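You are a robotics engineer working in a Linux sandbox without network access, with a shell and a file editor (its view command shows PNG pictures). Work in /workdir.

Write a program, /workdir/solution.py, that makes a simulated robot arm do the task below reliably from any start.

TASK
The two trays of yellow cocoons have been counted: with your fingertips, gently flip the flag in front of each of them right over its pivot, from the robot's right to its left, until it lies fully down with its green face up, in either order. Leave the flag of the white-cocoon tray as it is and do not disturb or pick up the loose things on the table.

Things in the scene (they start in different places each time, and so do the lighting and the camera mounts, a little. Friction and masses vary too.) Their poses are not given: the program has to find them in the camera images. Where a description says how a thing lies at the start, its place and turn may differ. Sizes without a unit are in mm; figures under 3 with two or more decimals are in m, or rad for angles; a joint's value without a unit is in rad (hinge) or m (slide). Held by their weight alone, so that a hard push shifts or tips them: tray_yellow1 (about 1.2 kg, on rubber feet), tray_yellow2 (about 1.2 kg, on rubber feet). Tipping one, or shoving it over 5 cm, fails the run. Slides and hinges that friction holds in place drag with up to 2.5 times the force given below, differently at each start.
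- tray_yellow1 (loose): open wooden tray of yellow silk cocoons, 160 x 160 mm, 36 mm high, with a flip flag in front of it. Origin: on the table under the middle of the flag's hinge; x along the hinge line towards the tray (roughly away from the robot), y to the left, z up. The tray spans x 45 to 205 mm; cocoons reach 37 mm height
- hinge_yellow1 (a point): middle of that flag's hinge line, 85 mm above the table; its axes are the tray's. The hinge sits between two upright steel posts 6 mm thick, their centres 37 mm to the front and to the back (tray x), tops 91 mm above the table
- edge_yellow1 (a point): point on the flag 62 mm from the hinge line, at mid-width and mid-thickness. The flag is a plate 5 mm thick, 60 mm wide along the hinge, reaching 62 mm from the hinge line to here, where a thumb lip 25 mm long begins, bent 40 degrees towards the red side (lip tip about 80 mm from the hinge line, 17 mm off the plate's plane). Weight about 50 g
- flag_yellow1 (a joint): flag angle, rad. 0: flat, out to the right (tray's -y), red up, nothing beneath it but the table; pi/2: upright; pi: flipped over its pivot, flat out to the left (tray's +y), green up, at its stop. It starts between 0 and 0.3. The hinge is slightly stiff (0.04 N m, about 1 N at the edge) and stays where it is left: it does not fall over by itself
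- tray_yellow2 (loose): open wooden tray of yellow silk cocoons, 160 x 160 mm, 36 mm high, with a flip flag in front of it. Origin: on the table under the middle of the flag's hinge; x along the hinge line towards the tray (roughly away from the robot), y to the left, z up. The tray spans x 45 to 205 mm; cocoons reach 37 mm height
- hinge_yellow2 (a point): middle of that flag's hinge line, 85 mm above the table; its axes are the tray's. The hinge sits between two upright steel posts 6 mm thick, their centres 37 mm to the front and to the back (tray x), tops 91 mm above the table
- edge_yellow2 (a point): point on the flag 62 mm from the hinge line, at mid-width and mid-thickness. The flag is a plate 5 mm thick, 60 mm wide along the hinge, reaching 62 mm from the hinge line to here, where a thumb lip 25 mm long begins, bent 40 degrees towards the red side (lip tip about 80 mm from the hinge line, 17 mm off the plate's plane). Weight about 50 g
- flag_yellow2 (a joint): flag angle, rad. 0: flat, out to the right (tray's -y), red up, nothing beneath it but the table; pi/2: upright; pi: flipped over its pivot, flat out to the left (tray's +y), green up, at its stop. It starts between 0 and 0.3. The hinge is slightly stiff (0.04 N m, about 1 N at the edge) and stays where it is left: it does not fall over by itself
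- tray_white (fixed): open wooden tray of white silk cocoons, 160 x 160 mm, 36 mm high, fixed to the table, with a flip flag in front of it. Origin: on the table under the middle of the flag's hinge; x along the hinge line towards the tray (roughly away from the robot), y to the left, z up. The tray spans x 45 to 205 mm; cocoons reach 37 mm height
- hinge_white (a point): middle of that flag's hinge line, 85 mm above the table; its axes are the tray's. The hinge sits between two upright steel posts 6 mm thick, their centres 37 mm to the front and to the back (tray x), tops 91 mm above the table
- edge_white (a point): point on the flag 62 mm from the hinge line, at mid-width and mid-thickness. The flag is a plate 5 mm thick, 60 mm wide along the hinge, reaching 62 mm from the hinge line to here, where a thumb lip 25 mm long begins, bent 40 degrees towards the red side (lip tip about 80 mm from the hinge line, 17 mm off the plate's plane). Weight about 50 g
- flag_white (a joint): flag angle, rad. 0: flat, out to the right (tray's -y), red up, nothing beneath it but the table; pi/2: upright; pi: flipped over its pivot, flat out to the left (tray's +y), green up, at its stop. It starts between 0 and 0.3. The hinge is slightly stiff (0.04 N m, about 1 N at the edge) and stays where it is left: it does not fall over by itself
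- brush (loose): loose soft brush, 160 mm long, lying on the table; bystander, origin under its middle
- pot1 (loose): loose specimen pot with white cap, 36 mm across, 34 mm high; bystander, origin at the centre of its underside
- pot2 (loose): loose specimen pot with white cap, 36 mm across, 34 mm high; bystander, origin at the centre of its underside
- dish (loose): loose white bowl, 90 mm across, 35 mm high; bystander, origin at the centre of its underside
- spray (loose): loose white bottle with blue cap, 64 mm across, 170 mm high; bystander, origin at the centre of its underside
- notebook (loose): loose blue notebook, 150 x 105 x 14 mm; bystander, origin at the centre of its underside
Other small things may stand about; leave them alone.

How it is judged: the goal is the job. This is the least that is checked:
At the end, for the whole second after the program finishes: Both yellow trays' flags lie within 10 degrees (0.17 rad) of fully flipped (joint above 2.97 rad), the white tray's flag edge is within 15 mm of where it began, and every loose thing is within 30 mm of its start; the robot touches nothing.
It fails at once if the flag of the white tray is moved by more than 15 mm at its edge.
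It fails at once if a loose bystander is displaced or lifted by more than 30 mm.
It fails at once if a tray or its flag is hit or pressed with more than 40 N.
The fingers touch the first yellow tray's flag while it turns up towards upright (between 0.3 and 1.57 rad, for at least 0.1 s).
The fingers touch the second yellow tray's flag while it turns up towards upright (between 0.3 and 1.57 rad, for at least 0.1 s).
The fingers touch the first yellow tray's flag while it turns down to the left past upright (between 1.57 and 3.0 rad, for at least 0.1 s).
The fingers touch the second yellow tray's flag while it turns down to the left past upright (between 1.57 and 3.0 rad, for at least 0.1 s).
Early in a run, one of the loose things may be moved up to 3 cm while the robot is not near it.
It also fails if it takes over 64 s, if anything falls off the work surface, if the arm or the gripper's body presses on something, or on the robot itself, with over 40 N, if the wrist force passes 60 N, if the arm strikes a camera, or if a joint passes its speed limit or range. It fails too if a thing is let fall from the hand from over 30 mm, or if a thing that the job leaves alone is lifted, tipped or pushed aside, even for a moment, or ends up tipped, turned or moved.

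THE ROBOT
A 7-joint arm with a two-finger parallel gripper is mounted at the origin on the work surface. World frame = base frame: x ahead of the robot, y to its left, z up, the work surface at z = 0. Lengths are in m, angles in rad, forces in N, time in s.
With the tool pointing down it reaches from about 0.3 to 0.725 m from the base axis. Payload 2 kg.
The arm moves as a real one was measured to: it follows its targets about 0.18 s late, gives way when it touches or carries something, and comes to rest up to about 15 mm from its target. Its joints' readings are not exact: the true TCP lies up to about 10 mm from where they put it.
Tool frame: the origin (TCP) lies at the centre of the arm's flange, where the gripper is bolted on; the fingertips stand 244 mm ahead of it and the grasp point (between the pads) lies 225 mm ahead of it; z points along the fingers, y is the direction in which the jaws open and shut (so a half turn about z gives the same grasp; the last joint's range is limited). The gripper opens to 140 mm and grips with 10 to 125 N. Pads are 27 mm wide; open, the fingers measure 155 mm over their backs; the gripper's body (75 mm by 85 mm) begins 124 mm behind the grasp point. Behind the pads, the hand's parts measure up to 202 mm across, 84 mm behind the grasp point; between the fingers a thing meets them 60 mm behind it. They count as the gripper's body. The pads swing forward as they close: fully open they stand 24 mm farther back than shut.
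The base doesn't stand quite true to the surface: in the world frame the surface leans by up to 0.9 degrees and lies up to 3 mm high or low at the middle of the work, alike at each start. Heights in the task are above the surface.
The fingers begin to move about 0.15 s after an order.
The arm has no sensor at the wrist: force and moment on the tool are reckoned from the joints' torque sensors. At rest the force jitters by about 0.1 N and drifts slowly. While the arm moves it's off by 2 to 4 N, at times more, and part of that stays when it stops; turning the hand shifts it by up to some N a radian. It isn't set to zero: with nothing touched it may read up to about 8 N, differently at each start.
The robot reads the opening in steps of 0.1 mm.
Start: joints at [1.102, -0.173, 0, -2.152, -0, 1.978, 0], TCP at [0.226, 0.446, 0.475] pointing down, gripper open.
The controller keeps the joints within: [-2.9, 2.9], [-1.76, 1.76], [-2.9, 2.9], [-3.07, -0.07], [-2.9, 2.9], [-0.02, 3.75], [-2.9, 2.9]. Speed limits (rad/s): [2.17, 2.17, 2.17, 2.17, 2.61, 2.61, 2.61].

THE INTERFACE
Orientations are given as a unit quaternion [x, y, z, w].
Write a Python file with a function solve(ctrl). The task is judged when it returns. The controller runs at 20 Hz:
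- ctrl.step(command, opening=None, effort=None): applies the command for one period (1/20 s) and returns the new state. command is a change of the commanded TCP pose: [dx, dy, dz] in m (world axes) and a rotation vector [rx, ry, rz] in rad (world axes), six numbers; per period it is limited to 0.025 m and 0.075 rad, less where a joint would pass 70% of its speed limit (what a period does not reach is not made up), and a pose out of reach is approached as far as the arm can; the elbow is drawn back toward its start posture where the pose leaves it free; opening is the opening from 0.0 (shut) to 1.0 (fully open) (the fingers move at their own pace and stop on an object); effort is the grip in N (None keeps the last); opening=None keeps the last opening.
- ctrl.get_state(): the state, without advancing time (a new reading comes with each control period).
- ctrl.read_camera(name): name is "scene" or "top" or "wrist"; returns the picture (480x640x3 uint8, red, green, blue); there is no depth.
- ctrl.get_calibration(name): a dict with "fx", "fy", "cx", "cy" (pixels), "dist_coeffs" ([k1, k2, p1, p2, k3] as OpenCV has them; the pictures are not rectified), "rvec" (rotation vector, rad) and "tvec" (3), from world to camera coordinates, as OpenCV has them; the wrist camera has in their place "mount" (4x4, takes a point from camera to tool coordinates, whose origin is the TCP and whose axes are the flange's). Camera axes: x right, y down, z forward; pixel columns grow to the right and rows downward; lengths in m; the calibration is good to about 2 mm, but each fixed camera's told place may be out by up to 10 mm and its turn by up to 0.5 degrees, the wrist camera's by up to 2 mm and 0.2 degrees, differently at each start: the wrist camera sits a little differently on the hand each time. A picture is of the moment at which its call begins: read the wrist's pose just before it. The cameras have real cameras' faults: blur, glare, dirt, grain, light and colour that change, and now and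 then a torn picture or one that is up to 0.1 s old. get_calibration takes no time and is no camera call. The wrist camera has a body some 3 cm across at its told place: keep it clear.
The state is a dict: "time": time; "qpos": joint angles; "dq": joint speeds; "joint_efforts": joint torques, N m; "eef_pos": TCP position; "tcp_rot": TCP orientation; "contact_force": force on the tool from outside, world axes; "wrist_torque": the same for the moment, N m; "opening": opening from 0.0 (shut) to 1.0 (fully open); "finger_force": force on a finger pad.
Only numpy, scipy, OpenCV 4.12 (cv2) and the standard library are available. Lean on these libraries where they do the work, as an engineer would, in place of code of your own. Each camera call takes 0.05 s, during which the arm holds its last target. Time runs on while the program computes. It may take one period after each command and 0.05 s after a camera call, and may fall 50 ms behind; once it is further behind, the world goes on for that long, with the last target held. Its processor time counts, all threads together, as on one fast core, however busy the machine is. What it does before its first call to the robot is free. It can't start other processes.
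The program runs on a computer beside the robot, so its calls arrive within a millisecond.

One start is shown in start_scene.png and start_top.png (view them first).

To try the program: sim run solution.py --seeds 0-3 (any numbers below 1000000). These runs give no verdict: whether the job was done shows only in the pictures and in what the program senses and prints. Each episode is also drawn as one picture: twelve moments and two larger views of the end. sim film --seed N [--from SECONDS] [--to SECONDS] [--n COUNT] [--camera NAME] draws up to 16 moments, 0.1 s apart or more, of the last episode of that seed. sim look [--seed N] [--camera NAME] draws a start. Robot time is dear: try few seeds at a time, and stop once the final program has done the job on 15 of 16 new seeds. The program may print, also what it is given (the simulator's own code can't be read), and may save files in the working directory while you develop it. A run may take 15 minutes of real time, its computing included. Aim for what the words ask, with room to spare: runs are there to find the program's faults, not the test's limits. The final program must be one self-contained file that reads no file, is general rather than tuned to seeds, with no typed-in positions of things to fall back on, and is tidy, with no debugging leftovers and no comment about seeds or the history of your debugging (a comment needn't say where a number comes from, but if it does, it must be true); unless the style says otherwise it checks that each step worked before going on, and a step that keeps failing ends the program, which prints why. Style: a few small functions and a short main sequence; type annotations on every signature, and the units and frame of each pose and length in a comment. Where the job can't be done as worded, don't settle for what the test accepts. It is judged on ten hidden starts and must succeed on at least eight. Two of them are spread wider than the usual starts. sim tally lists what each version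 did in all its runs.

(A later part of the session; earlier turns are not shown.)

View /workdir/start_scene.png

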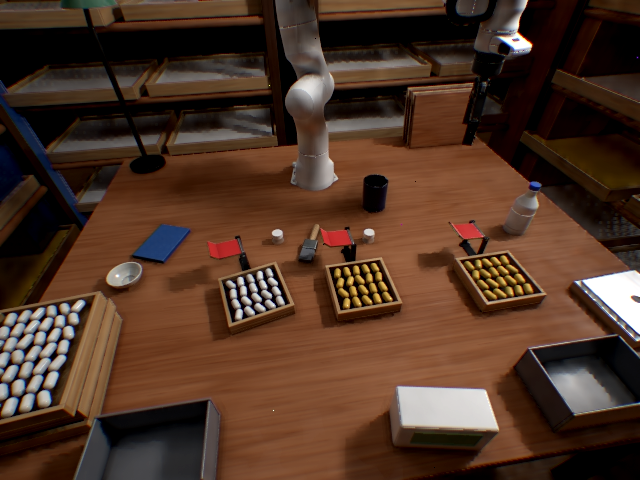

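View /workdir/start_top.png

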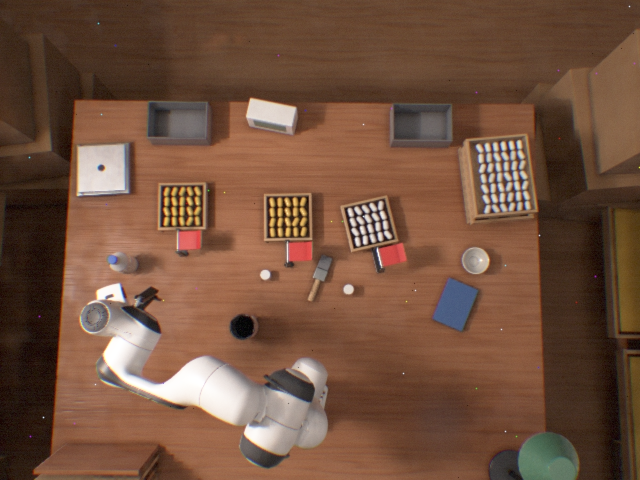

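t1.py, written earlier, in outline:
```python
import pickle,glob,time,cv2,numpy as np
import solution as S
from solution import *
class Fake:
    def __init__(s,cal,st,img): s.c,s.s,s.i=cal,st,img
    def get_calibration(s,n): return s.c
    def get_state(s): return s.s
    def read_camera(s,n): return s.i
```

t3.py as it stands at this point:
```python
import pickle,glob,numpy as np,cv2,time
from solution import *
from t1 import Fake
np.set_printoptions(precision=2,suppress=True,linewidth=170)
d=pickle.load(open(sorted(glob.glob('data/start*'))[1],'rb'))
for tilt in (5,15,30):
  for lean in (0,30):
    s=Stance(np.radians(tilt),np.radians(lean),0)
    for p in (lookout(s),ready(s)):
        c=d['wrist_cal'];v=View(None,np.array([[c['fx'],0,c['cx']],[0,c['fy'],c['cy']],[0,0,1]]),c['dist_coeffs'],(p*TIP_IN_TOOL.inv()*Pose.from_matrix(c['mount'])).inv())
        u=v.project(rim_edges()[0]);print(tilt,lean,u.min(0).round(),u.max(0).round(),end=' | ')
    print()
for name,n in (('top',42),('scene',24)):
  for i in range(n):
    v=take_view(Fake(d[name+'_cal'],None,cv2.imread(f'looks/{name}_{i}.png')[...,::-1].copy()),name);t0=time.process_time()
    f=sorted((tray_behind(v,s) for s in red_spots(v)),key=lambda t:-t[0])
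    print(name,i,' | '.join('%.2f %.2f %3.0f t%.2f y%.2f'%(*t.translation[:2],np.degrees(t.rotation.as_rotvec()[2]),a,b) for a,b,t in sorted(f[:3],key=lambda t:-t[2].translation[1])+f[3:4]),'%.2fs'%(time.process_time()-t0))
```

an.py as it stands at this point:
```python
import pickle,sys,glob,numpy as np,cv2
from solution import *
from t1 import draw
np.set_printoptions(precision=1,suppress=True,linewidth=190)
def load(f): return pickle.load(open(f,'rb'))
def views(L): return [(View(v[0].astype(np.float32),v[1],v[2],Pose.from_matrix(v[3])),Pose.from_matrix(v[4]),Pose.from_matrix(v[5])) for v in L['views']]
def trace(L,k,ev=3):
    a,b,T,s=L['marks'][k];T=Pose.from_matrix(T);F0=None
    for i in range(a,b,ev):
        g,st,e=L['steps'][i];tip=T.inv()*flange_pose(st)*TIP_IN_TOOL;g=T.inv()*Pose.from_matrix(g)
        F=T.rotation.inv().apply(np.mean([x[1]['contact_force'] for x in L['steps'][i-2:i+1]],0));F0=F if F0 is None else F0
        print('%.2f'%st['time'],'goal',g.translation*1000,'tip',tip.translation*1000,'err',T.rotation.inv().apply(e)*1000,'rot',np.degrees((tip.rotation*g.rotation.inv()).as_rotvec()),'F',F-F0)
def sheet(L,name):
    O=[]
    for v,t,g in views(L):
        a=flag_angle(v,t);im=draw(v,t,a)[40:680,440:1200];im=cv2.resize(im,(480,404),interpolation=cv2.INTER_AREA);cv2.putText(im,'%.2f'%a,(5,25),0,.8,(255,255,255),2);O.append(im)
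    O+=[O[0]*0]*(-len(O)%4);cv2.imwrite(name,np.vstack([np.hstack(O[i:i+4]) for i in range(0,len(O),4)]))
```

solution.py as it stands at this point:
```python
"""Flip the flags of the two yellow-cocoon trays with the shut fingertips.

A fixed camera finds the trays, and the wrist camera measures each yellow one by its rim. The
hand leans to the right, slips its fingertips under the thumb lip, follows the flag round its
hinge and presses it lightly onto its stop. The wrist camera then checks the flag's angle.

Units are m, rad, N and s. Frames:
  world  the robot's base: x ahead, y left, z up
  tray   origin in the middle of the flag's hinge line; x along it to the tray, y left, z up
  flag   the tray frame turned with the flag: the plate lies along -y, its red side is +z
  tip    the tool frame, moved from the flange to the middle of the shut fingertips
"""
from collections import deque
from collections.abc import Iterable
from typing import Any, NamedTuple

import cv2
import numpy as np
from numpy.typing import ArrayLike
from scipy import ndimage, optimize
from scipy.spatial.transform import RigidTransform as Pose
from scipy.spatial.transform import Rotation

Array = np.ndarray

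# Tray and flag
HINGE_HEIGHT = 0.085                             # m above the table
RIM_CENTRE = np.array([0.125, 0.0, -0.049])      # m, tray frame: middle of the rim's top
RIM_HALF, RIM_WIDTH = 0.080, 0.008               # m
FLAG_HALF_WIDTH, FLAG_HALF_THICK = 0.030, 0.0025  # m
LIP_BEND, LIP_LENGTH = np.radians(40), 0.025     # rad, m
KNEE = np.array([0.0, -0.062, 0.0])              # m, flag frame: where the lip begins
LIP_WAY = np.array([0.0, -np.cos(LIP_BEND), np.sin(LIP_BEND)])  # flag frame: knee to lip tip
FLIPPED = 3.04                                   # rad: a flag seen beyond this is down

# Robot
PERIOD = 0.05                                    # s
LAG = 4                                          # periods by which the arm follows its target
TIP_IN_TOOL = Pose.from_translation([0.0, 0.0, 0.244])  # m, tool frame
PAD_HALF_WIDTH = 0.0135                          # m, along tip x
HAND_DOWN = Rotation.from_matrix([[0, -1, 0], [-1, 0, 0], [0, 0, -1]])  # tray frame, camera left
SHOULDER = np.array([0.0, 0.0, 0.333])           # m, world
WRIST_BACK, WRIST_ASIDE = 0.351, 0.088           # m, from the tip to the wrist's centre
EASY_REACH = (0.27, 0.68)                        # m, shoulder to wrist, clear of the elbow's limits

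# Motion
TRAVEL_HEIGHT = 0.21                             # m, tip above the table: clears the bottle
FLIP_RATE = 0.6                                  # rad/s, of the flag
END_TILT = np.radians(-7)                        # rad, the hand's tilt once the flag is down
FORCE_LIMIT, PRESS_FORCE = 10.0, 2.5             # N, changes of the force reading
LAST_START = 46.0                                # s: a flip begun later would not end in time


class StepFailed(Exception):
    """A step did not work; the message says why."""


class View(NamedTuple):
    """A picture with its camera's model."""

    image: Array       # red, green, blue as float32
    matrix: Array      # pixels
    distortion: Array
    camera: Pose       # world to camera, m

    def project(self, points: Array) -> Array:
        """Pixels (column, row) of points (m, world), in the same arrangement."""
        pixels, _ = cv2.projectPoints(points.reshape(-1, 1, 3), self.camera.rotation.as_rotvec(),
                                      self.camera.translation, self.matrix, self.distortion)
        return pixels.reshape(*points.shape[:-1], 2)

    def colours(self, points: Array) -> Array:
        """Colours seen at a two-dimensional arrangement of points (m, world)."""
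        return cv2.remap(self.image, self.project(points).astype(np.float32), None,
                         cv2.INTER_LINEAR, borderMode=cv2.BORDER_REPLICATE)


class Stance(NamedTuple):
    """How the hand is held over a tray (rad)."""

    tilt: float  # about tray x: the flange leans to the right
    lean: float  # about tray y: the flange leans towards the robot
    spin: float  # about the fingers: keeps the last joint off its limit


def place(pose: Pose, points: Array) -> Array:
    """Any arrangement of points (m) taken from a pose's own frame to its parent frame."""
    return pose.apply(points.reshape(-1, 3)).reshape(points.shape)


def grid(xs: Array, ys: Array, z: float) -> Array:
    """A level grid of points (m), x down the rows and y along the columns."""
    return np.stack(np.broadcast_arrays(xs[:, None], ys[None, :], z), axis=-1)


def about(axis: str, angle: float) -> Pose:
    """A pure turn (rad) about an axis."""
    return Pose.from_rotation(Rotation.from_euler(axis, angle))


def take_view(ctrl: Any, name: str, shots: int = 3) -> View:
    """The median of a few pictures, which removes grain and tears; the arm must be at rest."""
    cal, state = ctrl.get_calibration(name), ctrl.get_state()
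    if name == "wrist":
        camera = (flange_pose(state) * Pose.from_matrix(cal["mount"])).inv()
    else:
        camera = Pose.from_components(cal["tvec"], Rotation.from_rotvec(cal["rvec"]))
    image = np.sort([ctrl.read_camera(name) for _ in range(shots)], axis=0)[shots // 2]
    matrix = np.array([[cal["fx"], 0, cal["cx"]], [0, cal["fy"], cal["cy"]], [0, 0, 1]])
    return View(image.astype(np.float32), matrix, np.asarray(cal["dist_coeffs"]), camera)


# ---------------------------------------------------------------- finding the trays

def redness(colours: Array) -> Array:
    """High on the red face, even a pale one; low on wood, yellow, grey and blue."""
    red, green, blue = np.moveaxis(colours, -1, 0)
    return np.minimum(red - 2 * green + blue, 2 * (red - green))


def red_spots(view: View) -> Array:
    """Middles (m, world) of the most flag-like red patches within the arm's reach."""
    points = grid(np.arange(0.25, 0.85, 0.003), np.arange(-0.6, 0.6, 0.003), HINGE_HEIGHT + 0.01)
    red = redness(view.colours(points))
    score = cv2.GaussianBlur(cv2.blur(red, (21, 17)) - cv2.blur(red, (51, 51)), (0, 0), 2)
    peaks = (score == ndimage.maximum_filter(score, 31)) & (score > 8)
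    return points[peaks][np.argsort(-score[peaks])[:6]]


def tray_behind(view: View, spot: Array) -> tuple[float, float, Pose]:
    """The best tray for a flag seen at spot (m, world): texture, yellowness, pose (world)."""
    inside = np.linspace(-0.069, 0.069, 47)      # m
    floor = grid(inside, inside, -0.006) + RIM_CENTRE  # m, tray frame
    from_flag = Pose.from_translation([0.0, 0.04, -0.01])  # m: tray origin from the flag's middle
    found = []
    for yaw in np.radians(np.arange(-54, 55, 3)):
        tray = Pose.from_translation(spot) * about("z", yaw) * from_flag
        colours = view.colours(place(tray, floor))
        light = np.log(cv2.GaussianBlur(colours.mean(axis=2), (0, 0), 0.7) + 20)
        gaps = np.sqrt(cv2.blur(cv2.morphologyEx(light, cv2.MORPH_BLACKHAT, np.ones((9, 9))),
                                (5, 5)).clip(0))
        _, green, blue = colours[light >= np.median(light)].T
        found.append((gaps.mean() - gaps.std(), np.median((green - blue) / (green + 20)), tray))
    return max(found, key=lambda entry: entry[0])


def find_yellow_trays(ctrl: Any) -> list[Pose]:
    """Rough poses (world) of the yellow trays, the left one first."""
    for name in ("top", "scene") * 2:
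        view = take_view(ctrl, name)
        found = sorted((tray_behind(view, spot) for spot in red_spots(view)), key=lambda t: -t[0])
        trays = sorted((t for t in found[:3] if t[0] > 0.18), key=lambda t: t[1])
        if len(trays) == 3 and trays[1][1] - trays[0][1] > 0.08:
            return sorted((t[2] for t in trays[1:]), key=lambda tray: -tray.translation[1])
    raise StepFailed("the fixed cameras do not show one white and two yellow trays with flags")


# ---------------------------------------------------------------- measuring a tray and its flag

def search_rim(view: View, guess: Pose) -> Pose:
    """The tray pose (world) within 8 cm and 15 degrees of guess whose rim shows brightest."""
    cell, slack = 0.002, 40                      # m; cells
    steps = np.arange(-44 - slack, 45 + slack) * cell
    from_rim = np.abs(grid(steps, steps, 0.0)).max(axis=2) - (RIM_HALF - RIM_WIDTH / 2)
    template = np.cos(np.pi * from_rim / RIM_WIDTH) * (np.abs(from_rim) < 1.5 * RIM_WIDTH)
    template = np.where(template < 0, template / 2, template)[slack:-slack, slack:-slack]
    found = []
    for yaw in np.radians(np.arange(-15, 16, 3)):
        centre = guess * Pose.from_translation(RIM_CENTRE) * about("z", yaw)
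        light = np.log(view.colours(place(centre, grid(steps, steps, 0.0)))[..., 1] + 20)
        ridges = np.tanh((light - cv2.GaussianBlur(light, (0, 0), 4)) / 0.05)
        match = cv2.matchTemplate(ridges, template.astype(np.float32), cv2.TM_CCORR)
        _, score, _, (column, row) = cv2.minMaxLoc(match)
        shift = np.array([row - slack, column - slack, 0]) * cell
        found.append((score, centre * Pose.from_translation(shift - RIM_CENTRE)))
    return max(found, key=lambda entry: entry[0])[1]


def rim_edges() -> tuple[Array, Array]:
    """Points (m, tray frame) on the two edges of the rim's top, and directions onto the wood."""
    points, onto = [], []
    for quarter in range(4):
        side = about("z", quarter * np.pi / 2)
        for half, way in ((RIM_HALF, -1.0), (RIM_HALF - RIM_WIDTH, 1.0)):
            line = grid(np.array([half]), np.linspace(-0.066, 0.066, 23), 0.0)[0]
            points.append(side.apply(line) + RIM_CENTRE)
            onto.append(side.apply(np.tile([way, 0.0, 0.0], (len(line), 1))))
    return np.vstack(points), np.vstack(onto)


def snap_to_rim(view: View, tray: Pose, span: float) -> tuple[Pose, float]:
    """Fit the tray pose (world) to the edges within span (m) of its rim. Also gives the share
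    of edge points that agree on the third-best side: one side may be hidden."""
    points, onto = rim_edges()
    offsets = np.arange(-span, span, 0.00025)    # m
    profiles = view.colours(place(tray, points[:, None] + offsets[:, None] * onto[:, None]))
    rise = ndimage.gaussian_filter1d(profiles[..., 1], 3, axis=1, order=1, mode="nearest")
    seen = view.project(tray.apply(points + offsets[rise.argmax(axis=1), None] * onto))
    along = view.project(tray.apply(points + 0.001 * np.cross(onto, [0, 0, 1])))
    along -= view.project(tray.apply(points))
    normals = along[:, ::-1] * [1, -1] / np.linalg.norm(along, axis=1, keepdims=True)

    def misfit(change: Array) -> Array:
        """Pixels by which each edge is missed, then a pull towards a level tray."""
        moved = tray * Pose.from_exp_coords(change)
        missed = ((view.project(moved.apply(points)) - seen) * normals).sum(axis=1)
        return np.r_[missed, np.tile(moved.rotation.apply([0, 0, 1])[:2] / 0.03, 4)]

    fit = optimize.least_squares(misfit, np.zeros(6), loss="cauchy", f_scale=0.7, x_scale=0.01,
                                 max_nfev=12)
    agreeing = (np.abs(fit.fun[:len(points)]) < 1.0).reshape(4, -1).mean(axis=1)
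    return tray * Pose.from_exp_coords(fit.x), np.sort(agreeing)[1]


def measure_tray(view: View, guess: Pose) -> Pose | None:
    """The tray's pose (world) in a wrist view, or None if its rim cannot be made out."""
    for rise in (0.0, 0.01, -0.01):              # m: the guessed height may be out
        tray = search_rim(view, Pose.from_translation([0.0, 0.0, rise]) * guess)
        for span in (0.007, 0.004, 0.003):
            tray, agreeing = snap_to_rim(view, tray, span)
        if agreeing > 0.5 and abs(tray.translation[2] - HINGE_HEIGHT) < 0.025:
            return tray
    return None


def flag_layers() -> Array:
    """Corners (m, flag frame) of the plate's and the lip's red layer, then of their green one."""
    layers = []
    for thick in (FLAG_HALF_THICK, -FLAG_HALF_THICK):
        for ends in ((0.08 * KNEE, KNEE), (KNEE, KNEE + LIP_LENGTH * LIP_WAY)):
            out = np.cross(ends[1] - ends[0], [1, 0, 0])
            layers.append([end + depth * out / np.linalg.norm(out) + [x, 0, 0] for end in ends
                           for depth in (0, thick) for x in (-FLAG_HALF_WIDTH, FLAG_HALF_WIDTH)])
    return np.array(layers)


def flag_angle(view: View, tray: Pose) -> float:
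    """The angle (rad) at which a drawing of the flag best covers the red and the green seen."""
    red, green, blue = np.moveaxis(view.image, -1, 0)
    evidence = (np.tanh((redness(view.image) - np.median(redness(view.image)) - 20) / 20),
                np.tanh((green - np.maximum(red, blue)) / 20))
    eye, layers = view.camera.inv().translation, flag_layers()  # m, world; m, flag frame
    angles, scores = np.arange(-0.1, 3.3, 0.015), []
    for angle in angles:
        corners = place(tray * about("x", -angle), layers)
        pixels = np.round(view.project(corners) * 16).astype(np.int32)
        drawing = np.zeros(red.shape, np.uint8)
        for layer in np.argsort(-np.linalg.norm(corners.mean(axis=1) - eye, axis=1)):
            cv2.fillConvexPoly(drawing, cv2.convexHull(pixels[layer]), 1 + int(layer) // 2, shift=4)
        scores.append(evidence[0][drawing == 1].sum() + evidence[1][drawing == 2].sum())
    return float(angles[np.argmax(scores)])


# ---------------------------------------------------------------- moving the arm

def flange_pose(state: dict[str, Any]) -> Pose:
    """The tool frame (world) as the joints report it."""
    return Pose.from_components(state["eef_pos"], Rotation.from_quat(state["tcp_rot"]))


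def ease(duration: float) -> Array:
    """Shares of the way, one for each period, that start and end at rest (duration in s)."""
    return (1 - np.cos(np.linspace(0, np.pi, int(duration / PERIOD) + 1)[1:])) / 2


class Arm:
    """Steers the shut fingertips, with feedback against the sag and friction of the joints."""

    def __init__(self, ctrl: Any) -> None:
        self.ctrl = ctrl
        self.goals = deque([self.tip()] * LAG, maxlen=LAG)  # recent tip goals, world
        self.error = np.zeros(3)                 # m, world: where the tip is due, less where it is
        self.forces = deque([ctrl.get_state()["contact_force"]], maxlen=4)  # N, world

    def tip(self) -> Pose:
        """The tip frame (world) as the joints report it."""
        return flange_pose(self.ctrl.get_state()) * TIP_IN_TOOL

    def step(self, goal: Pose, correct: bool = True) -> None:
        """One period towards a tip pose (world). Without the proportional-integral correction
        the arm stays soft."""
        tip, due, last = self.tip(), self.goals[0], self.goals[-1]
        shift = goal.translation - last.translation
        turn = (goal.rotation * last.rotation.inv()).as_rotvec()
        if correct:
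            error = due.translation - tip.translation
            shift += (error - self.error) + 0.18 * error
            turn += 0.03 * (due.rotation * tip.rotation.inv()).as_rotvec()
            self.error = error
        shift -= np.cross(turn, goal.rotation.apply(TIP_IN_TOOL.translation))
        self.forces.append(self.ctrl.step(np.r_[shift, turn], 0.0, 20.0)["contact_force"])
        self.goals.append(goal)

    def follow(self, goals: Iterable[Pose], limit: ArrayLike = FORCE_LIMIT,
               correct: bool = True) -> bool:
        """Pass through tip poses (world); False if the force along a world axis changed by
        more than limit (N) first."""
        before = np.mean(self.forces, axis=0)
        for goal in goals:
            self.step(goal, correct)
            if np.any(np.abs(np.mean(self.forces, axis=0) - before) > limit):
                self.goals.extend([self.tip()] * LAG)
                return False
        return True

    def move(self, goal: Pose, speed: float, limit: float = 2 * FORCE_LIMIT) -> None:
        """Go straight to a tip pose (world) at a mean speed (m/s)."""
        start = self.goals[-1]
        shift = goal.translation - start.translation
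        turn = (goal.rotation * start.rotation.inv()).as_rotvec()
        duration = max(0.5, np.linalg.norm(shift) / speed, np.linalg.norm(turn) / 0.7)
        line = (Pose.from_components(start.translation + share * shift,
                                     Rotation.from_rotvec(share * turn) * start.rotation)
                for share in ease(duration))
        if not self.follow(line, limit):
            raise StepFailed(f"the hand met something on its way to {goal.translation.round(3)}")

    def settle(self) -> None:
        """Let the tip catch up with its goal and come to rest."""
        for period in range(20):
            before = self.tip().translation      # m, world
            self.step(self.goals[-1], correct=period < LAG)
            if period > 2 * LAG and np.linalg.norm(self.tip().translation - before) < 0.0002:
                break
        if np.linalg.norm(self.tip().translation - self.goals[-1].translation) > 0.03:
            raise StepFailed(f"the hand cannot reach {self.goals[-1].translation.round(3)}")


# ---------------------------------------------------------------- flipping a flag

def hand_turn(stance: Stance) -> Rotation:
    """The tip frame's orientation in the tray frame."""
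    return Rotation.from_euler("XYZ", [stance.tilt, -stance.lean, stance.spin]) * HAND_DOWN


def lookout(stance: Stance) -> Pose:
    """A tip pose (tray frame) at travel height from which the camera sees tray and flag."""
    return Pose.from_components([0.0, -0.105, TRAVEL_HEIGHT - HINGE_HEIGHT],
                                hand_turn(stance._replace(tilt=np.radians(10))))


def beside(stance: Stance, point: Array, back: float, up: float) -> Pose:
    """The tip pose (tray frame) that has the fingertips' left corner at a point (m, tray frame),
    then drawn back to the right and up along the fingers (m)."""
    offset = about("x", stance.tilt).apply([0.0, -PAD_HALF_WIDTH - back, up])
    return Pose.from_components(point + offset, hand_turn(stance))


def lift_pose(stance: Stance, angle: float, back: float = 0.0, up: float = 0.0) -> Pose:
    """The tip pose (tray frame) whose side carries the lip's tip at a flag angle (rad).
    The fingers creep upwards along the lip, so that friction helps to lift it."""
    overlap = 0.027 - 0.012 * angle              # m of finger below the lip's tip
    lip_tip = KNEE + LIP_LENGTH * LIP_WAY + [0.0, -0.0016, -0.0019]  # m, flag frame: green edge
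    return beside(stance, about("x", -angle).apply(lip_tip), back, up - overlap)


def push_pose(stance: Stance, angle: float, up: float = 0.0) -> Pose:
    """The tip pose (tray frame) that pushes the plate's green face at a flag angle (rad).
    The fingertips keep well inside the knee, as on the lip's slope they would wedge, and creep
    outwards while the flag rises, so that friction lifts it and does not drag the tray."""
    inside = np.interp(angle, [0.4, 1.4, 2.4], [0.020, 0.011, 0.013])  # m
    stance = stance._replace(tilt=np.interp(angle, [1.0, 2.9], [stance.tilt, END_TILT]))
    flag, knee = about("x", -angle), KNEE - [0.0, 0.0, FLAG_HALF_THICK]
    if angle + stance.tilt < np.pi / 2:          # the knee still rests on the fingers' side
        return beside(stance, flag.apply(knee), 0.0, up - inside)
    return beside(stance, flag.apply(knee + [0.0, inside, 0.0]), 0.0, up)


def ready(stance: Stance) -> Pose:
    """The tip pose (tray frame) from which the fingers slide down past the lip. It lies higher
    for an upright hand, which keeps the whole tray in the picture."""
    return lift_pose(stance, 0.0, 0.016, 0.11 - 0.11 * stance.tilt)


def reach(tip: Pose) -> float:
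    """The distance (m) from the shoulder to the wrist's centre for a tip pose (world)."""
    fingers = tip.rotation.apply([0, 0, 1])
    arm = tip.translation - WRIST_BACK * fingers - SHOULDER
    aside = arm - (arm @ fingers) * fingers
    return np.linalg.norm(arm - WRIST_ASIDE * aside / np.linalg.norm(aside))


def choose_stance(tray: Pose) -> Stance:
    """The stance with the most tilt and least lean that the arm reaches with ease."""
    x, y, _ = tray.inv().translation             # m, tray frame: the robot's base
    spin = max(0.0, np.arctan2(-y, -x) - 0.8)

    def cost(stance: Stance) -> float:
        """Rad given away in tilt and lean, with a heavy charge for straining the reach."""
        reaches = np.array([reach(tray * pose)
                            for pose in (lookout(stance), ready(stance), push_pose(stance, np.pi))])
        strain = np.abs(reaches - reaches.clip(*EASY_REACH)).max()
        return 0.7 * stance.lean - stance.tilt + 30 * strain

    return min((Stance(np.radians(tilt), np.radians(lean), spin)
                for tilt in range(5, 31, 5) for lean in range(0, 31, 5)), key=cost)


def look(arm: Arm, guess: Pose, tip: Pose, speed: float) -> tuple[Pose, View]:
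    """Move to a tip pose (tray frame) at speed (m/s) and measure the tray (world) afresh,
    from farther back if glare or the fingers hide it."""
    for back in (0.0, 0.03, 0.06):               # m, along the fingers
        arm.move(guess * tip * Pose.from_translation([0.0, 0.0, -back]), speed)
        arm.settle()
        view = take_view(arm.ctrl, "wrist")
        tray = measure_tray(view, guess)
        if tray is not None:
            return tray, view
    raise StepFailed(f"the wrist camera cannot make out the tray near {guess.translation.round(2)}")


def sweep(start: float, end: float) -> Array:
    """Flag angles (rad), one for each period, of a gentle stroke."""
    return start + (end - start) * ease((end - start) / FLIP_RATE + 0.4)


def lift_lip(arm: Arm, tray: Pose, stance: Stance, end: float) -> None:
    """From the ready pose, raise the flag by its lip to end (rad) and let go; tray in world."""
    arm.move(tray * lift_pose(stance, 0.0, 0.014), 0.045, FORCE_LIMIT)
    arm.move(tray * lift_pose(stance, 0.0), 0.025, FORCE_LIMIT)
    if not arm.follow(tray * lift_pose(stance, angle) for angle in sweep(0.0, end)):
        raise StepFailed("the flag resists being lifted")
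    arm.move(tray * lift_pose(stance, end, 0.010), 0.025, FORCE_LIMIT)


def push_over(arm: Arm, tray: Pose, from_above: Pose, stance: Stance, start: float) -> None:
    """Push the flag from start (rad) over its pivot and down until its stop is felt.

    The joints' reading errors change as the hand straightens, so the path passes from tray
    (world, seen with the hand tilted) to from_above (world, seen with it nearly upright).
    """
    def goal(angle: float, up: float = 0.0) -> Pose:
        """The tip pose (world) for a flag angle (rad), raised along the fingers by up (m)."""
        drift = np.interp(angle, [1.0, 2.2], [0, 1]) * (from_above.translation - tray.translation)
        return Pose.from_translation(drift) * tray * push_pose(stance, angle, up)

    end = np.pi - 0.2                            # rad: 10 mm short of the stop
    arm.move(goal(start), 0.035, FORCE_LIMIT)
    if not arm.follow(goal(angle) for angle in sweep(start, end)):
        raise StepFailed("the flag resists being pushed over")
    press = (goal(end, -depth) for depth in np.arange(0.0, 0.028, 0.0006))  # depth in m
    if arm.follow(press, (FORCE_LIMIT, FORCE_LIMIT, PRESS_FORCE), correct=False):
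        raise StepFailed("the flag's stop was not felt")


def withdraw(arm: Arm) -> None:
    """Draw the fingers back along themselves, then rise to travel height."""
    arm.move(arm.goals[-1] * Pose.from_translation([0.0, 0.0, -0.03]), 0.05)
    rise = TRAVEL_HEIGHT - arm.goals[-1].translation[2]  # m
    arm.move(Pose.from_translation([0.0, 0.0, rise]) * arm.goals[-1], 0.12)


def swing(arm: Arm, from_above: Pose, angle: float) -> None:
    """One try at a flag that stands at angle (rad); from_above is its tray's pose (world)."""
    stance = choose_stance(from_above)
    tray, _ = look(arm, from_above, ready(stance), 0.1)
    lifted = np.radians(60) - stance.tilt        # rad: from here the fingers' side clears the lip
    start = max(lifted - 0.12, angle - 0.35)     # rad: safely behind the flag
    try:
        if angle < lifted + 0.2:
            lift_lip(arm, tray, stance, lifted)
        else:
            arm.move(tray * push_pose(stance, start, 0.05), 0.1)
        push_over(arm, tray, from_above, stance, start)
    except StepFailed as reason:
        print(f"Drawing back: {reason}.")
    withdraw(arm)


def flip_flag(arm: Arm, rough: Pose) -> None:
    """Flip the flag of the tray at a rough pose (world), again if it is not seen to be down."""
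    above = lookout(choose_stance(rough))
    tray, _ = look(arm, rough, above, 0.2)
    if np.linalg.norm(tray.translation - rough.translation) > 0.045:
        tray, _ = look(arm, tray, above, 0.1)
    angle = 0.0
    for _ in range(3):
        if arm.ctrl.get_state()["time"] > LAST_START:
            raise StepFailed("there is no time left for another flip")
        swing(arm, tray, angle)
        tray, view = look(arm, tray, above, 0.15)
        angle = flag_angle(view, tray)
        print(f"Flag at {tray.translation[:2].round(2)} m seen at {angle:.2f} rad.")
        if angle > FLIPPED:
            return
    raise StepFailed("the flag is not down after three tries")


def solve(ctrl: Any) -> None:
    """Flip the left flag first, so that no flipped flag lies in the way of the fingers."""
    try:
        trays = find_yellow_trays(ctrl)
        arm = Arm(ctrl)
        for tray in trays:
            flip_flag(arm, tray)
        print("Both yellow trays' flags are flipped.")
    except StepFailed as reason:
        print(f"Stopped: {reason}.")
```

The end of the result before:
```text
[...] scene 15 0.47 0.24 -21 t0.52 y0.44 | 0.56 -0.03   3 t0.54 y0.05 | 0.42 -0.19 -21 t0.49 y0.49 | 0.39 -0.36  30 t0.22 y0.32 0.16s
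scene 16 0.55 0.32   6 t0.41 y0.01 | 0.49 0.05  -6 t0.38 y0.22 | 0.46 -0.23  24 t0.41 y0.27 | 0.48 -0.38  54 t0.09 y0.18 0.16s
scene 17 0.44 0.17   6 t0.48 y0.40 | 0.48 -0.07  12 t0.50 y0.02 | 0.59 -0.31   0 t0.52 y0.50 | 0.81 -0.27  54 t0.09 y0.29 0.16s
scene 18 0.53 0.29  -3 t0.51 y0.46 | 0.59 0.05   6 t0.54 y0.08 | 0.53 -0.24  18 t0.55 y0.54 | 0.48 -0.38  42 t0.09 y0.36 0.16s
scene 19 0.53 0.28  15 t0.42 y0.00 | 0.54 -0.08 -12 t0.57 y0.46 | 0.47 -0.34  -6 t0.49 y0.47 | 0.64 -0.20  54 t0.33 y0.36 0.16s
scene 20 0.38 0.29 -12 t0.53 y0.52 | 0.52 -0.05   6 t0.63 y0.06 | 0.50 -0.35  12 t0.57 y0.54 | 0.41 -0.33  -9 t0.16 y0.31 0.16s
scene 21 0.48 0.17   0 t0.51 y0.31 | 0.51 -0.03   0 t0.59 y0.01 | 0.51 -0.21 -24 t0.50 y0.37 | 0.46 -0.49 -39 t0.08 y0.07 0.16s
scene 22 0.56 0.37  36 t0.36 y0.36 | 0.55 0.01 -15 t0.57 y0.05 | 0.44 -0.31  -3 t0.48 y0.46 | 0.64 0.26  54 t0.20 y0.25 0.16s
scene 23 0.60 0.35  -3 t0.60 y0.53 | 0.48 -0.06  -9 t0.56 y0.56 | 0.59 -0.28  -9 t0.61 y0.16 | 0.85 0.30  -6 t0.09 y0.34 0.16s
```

```bash
cd /workdir; python3 - <<'E'
s=open('solution.py').read()
i=s.index("def find_yellow_trays(");j=s.index("# ---------------------------------------------------------------- measuring")
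s=s[:i]+'''def trays_in(view: View) -> list[tuple[float, Pose]]:
    """Yellowness and rough pose (world) of the trays behind the three reddest flags."""
    trays: list[tuple[float, Pose]] = []
    for spot in red_spots(view):
        texture, yellowness, tray = tray_behind(view, spot)
        apart = [np.linalg.norm(tray.apply(RIM_CENTRE) - other.apply(RIM_CENTRE))
                 for _, other in trays]          # m
        if texture > 0.2 and min(apart, default=1.0) > 1.5 * RIM_HALF:
            trays.append((yellowness, tray))
    return trays[:3]


def find_yellow_trays(ctrl: Any) -> list[Pose]:
    """Rough poses (world) of the yellow trays, the left one first."""
    for name in ("top", "scene") * 2:
        trays = sorted(trays_in(take_view(ctrl, name)), key=lambda entry: entry[0])
        if len(trays) == 3 and trays[1][0] - trays[0][0] > 0.08:
            return sorted((tray for _, tray in trays[1:]), key=lambda tray: -tray.translation[1])
    raise StepFailed("the fixed cameras do not show one white and two yellow trays with flags")


'''+s[j:]
s=s.replace("Middles (m, world) of the most flag-like red patches within the arm's reach.","Middles (m, world) of the flag-like red patches in front of the robot, reddest first.")
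open('solution.py','w').write(s)
E
cat > t3.py <<'E'
import pickle,glob,numpy as np,cv2,time
from solution import *
from t1 import Fake
d=pickle.load(open(sorted(glob.glob('data/start*'))[1],'rb'))
for name,n in (('top',42),('scene',24)):
  M=[]
  for i in range(n):
    f=sorted(trays_in(take_view(Fake(d[name+'_cal'],None,cv2.imread(f'looks/{name}_{i}.png')[...,::-1].copy()),name)),key=lambda t:t[0])
    M.append((len(f),f[1][0]-f[0][0],max(abs(t.rotation.as_rotvec()[2]) for _,t in f)))
  print(name,np.min(M,0),np.max(M,0))
E
OMP_NUM_THREADS=1 python3 t3.py; cat solution.py wrap.txt > dbg.py; sim run dbg.py --seeds 21,11,2
```

```text
top [3.  0.2 0.1] [3.  0.4 0.6]
scene [3.  0.2 0.2] [3.  0.5 0.6]
seed 21: ran (38.52 s, 1.12 s of it while the program computed)
  peaks (forces smoothed over 0.04 s; joint_speed as a share of its limit): {'wrist_N': 5.92, 'joint_speed': 0.38}
  printed:
    t=4.7 moved [-10.4 -26.9   5.9] [-0.7 -0.6  0.1] z 90.9
    stance [30.  0.  0.] 0.0
    t=6.7 moved [-5.1  2.7 -3.2] [-0.   0.6  0.4] z 87.6
    t=20.1 moved [ 0.1 -0.8 -0.3] [0. 0. 0.] z 90.6
    Flag at [0.53 0.15] m seen at 3.17 rad.
    t=22.7 moved [  0.9 -25.9   2.7] [-0.9 -0.  -0.6] z 87.7
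    stance [30.  0.  0.] 0.0
    t=24.6 moved [-4.5  2.6 -3.4] [0.1 0.7 0.4] z 84.3
    t=36.9 moved [-0.  -0.9  0.2] [ 0.1  0.2 -0. ] z 88.0
    Flag at [ 0.51 -0.21] m seen at 3.06 rad.
    Both yellow trays' flags are flipped.
    data/run_1799215143318849244.pkl
seed 11: ran (39.78 s, 1.13 s of it while the program computed)
  peaks (forces smoothed over 0.04 s; joint_speed as a share of its limit): {'wrist_N': 7.08, 'joint_speed': 0.66}
  printed:
    t=4.4 moved [ 13.9 -16.4   3.3] [-0.9  0.3 -2.2] z 88.3
    stance [30.  5.  0.] 0.0
    t=6.6 moved [-0.6  3.1 -4.6] [ 0.   0.3 -0. ] z 83.7
    t=19.9 moved [ 0.3 -0.5 -0. ] [-0.  -0.1 -0.3] z 88.3
    Flag at [0.63 0.02] m seen at 3.15 rad.
    t=22.7 moved [ 12.8 -11.7  -0.1] [-0.6  0.6 -2.5] z 84.9
    stance [30. 25.  0.] 0.0
    t=25.1 moved [-0.   3.6 -3.3] [ 0.2  0.4 -0. ] z 81.5
    t=38.1 moved [ 1.3 -0.3 -0.2] [ 0.1 -0.2 -0.2] z 84.7
    Flag at [ 0.58 -0.35] m seen at 3.15 rad.
    Both yellow trays' flags are flipped.
    data/run_1799215144754149120.pkl
seed 2: ran (40.18 s, 1.13 s of it while the program computed)
  peaks (forces smoothed over 0.04 s; joint_speed as a share of its limit): {'wrist_N': 5.56, 'joint_speed': 0.65}
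  printed:
    t=4.8 moved [ -1.9 -16.1   7.9] [ 0.  -1.1  2.6] z 92.9
    stance [20.  0. 14.] 0.0
    t=6.4 moved [-3.5  1.8 -1.1] [-0.   0.3  0.2] z 91.8
    t=20.5 moved [0.8 0.1 1. ] [ 0.1  0.2 -0. ] z 93.9
    Flag at [0.4  0.34] m seen at 3.18 rad.
    t=23.4 moved [ -8.5 -17.1   2.7] [-1.  -0.2  1.1] z 87.7
    stance [30.  0.  0.] 0.0
    t=25.7 moved [-4.5  3.4 -3.5] [0.  0.7 0.3] z 84.1
    t=38.5 moved [-0.2 -0.4 -0.2] [ 0.  -0.  -0.1] z 87.5
    Flag at [ 0.53 -0.02] m seen at 3.15 rad.
    Both yellow trays' flags are flipped.
    data/run_1799215145304427364.pkl
seed 2 drawn, picture: /workdir/pics/film_15_2.png
seed 11 drawn, picture: /workdir/pics/film_15_11.png
seed 21 drawn, picture: /workdir/pics/film_15_21.png
3 run
```

```bash
cd /workdir; sed -i 's/^from t1 import draw/from t1 import draw/' an.py; python3 -c "
from an import *
L=load('data/run_1799215143318849244.pkl');trace(L,1,2);sheet(L,'m.png')
V=views(L);cv2.imwrite('m0.png',np.hstack([cv2.resize(V[k][0].image.astype(np.uint8)[0:260,230:560,::-1],None,fx=2.8,fy=2.8,interpolation=cv2.INTER_CUBIC) for k in (3,5)]))" | tail -42 | cut -c1-170; sim tally | tail -2
```

View /workdir/m0.png

View /workdir/pics/film_15_21.png

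```text
31.23 goal [  1.5 -23.8  46.1] tip [ -0.5 -29.6  42.7] err [ 1.6  0.6 -0.2] rot [3.4 0.1 0.3] F [ 1.8 -2.1 -1.7]
31.32 goal [  1.9 -19.9  47.3] tip [ -0.2 -25.1  45. ] err [ 1.6 -0.1  0. ] rot [3.4 0.3 0.4] F [ 0.8 -1.5 -3.1]
31.43 goal [  2.2 -15.8  48. ] tip [  0.1 -20.7  46.8] err [ 1.6 -1.   0.1] rot [3.3 0.4 0.5] F [ 0.7 -0.9 -2.5]
31.52 goal [  2.5 -11.7  48.4] tip [  0.4 -17.   48. ] err [ 1.6 -1.1 -0.2] rot [3.3 0.5 0.5] F [ 0.5 -1.5 -3.3]
31.62 goal [ 2.8 -7.7 48.5] tip [  0.7 -13.8  48.8] err [ 1.7 -0.4 -0.4] rot [3.2 0.6 0.5] F [ 0.8 -2.6 -2.3]
31.73 goal [ 3.2 -3.8 48.2] tip [  0.9 -10.3  49.4] err [ 1.7  0.4 -0.7] rot [3.2 0.6 0.5] F [ 1.6 -2.6 -0.7]
31.82 goal [ 3.5  0.  47.5] tip [ 1.2 -5.9 49.7] err [ 1.8  0.5 -1.1] rot [3.1 0.7 0.4] F [ 1.3 -2.1  0.6]
31.93 goal [ 3.8  3.6 46.5] tip [ 1.5 -1.1 49.4] err [ 1.8 -0.2 -1.4] rot [3.  0.6 0.4] F [ 0.5 -2.   0.8]
32.02 goal [ 4.1  7.  45.3] tip [ 1.7  3.5 48.7] err [ 1.9 -1.2 -1.6] rot [3.  0.6 0.3] F [ 1.2 -1.8  0.6]
32.12 goal [ 4.4 10.2 43.7] tip [ 2.   7.2 47.9] err [ 1.9 -1.9 -1.8] rot [2.9 0.5 0.3] F [ 2.1 -1.1  1.5]
32.23 goal [ 4.5 13.2 41.9] tip [ 2.2  9.8 47.2] err [ 2.  -1.5 -2.3] rot [2.8 0.3 0.2] F [ 1.5 -0.8  2.3]
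32.33 goal [ 4.5 16.  39.8] tip [ 2.3 12.  46.7] err [ 2.1 -0.7 -3.2] rot [2.7 0.2 0.1] F [ 1.8 -1.2  2.3]
32.42 goal [ 4.5 18.5 37.6] tip [ 2.4 14.3 45.8] err [ 2.1  0.1 -4.5] rot [ 2.6 -0.   0.1] F [ 1.2 -0.6  3. ]
32.52 goal [ 4.5 20.8 35.4] tip [ 2.  17.2 43.2] err [ 2.2  0.4 -5. ] rot [ 2.4 -0.1  0. ] F [ 1.6 -0.3  2.7]
32.62 goal [ 4.5 22.8 33.3] tip [ 1.3 20.6 38.8] err [ 2.8 -0.4 -3.6] rot [ 2.3 -0.1  0. ] F [ 2.2 -1.2  2.1]
32.73 goal [ 4.5 24.6 31.1] tip [ 0.7 23.8 34. ] err [ 3.5 -1.5 -0.9] rot [ 2.1 -0.1  0.1] F [ 1.3 -0.   2.6]
32.83 goal [ 4.5 26.1 29. ] tip [ 1.  26.3 30.9] err [ 3.9 -2.2  1.1] rot [ 2.1 -0.1  0.1] F [1.2 0.1 2.2]
32.92 goal [ 4.5 27.4 27. ] tip [ 1.4 28.  28.6] err [ 3.2 -2.6  1.5] rot [ 2.  -0.1  0.1] F [-0.5  0.   2.7]
33.02 goal [ 4.5 28.4 25.1] tip [ 1.6 29.  27. ] err [ 3.  -2.5  1.3] rot [ 1.9 -0.1  0.2] F [-1.   0.6  2.4]
33.12 goal [ 4.5 29.3 23.4] tip [ 2.1 29.4 25.9] err [ 2.7 -1.9  0.6] rot [ 1.8 -0.1  0.1] F [-0.6 -0.6  1. ]
33.23 goal [ 4.5 29.9 21.9] tip [ 2.8 29.6 24.6] err [ 2.  -1.1 -0.2] rot [ 1.6 -0.1  0.1] F [-0.6 -0.   1.1]
33.33 goal [ 4.5 30.5 20.6] tip [ 3.2 30.3 22.6] err [ 1.4 -0.6 -0.2] rot [ 1.5 -0.   0.1] F [-1.7  0.5  2. ]
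33.42 goal [ 4.5 30.9 19.5] tip [ 3.3 31.3 20.4] err [ 1.3 -0.9  0.4] rot [1.3 0.  0.1] F [-1.4  1.   1.9]
33.52 goal [ 4.5 31.2 18.5] tip [ 3.4 31.9 18.6] err [ 1.1 -1.2  1.2] rot [0.8 0.1 0.1] F [-1.3  0.6  2.5]
33.62 goal [ 4.5 31.4 17.8] tip [ 3.5 32.2 17.6] err [ 1.  -1.2  1.5] rot [0.4 0.1 0. ] F [-0.9  0.6  2.6]
33.73 goal [ 4.5 31.5 17.4] tip [ 3.8 32.  17.4] err [ 0.9 -1.   1.1] rot [ 0.3  0.2 -0. ] F [-1.3  0.7  0.7]
33.83 goal [ 4.5 31.5 17.3] tip [ 4.7 31.  17.4] err [ 0.3 -0.3  0.3] rot [ 0.2  0.1 -0.1] F [-1.   0.2 -0.3]
33.92 goal [ 4.5 31.4 16.7] tip [ 5.4 30.1 17.1] err [ 0.3 -0.3  0.3] rot [ 0.1  0.1 -0.1] F [-0.6 -0.1  1.5]
34.02 goal [ 4.5 31.3 15.5] tip [ 5.4 30.3 17.1] err [ 0.3 -0.3  0.3] rot [ 0.1  0.1 -0.1] F [-2.   0.   2.5]
34.12 goal [ 5.4 30.2 17.5] tip [ 5.3 30.2 16.9] err [0. 0. 0.] rot [-0.  0.  0.] F [-2.   0.8  2.5]
34.23 goal [ 5.4 30.7 21.4] tip [ 5.3 30.3 16.7] err [ 0.1 -0.1  0.3] rot [-0.1  0.   0. ] F [-1.1  0.9  2.7]
34.33 goal [ 5.4 31.5 28. ] tip [ 5.7 30.3 17. ] err [-0.  -0.1  0.7] rot [-0.1 -0.   0. ] F [-0.9 -0.1  1.3]
34.42 goal [ 5.4 32.5 35.7] tip [ 7.  30.2 18.7] err [-0.9  0.5  3.8] rot [-0.1 -0.1 -0. ] F [ 0.1 -0.4 -0.9]
34.52 goal [ 5.4 33.3 42.4] tip [ 8.6 30.7 23.5] err [-2.4  1.2  7.4] rot [-0.3 -0.1 -0. ] F [ 0.1 -0.1 -1.1]
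34.62 goal [ 5.4 33.8 46.3] tip [ 9.7 31.8 32. ] err [-3.9  1.3  8.4] rot [-0.5 -0.1  0. ] F [ 0.2 -0.5 -0.6]
34.73 goal [ 5.4 33.8 47.9] tip [ 9.5 33.1 42.7] err [-4.4  0.8  5.1] rot [-0.7 -0.1  0.1] F [ 0.1  0.6 -0.4]
34.83 goal [ 5.3 33.7 56.8] tip [ 8.3 33.8 51. ] err [-3.6  0.2 -1.1] rot [-0.8 -0.3  0.2] F [0.7 0.1 0.5]
34.92 goal [ 5.1 33.5 72.4] tip [ 7.  33.5 55.7] err [-2.1  0.  -5.8] rot [-0.9 -0.4  0.2] F [-0.1 -1.  -0. ]
35.02 goal [ 4.9 33.3 91.3] tip [ 6.  32.1 59.6] err [-1.2  0.7 -0.6] rot [-1.  -0.3  0.1] F [ 0.  -0.5 -0.3]
35.12 goal [  4.7  33.  109. ] tip [ 5.7 30.3 69.5] err [-0.5  2.3  9.1] rot [-1.3 -0.2 -0.2] F [ 0.3 -0.4 -2.4]
35.23 goal [  4.6  32.9 121.6] tip [ 6.6 29.3 90.6] err [-1.1  3.6 12.6] rot [-1.6 -0.3 -0.5] F [ 0.2 -1.1 -3.3]
35.33 goal [  4.5  32.8 126.2] tip [  7.5  30.2 117.9] err [-2.5  3.6  4.8] rot [-1.8 -0.6 -0.8] F [ 1.4 -0.8 -1. ]
version 6, dbg.py: 3 runs, on seeds 2,11,21; peak wrist force 7 N, highest fall 0 mm, largest shift of a thing to be left alone 0 mm
The program as it stands hasn't run.
```

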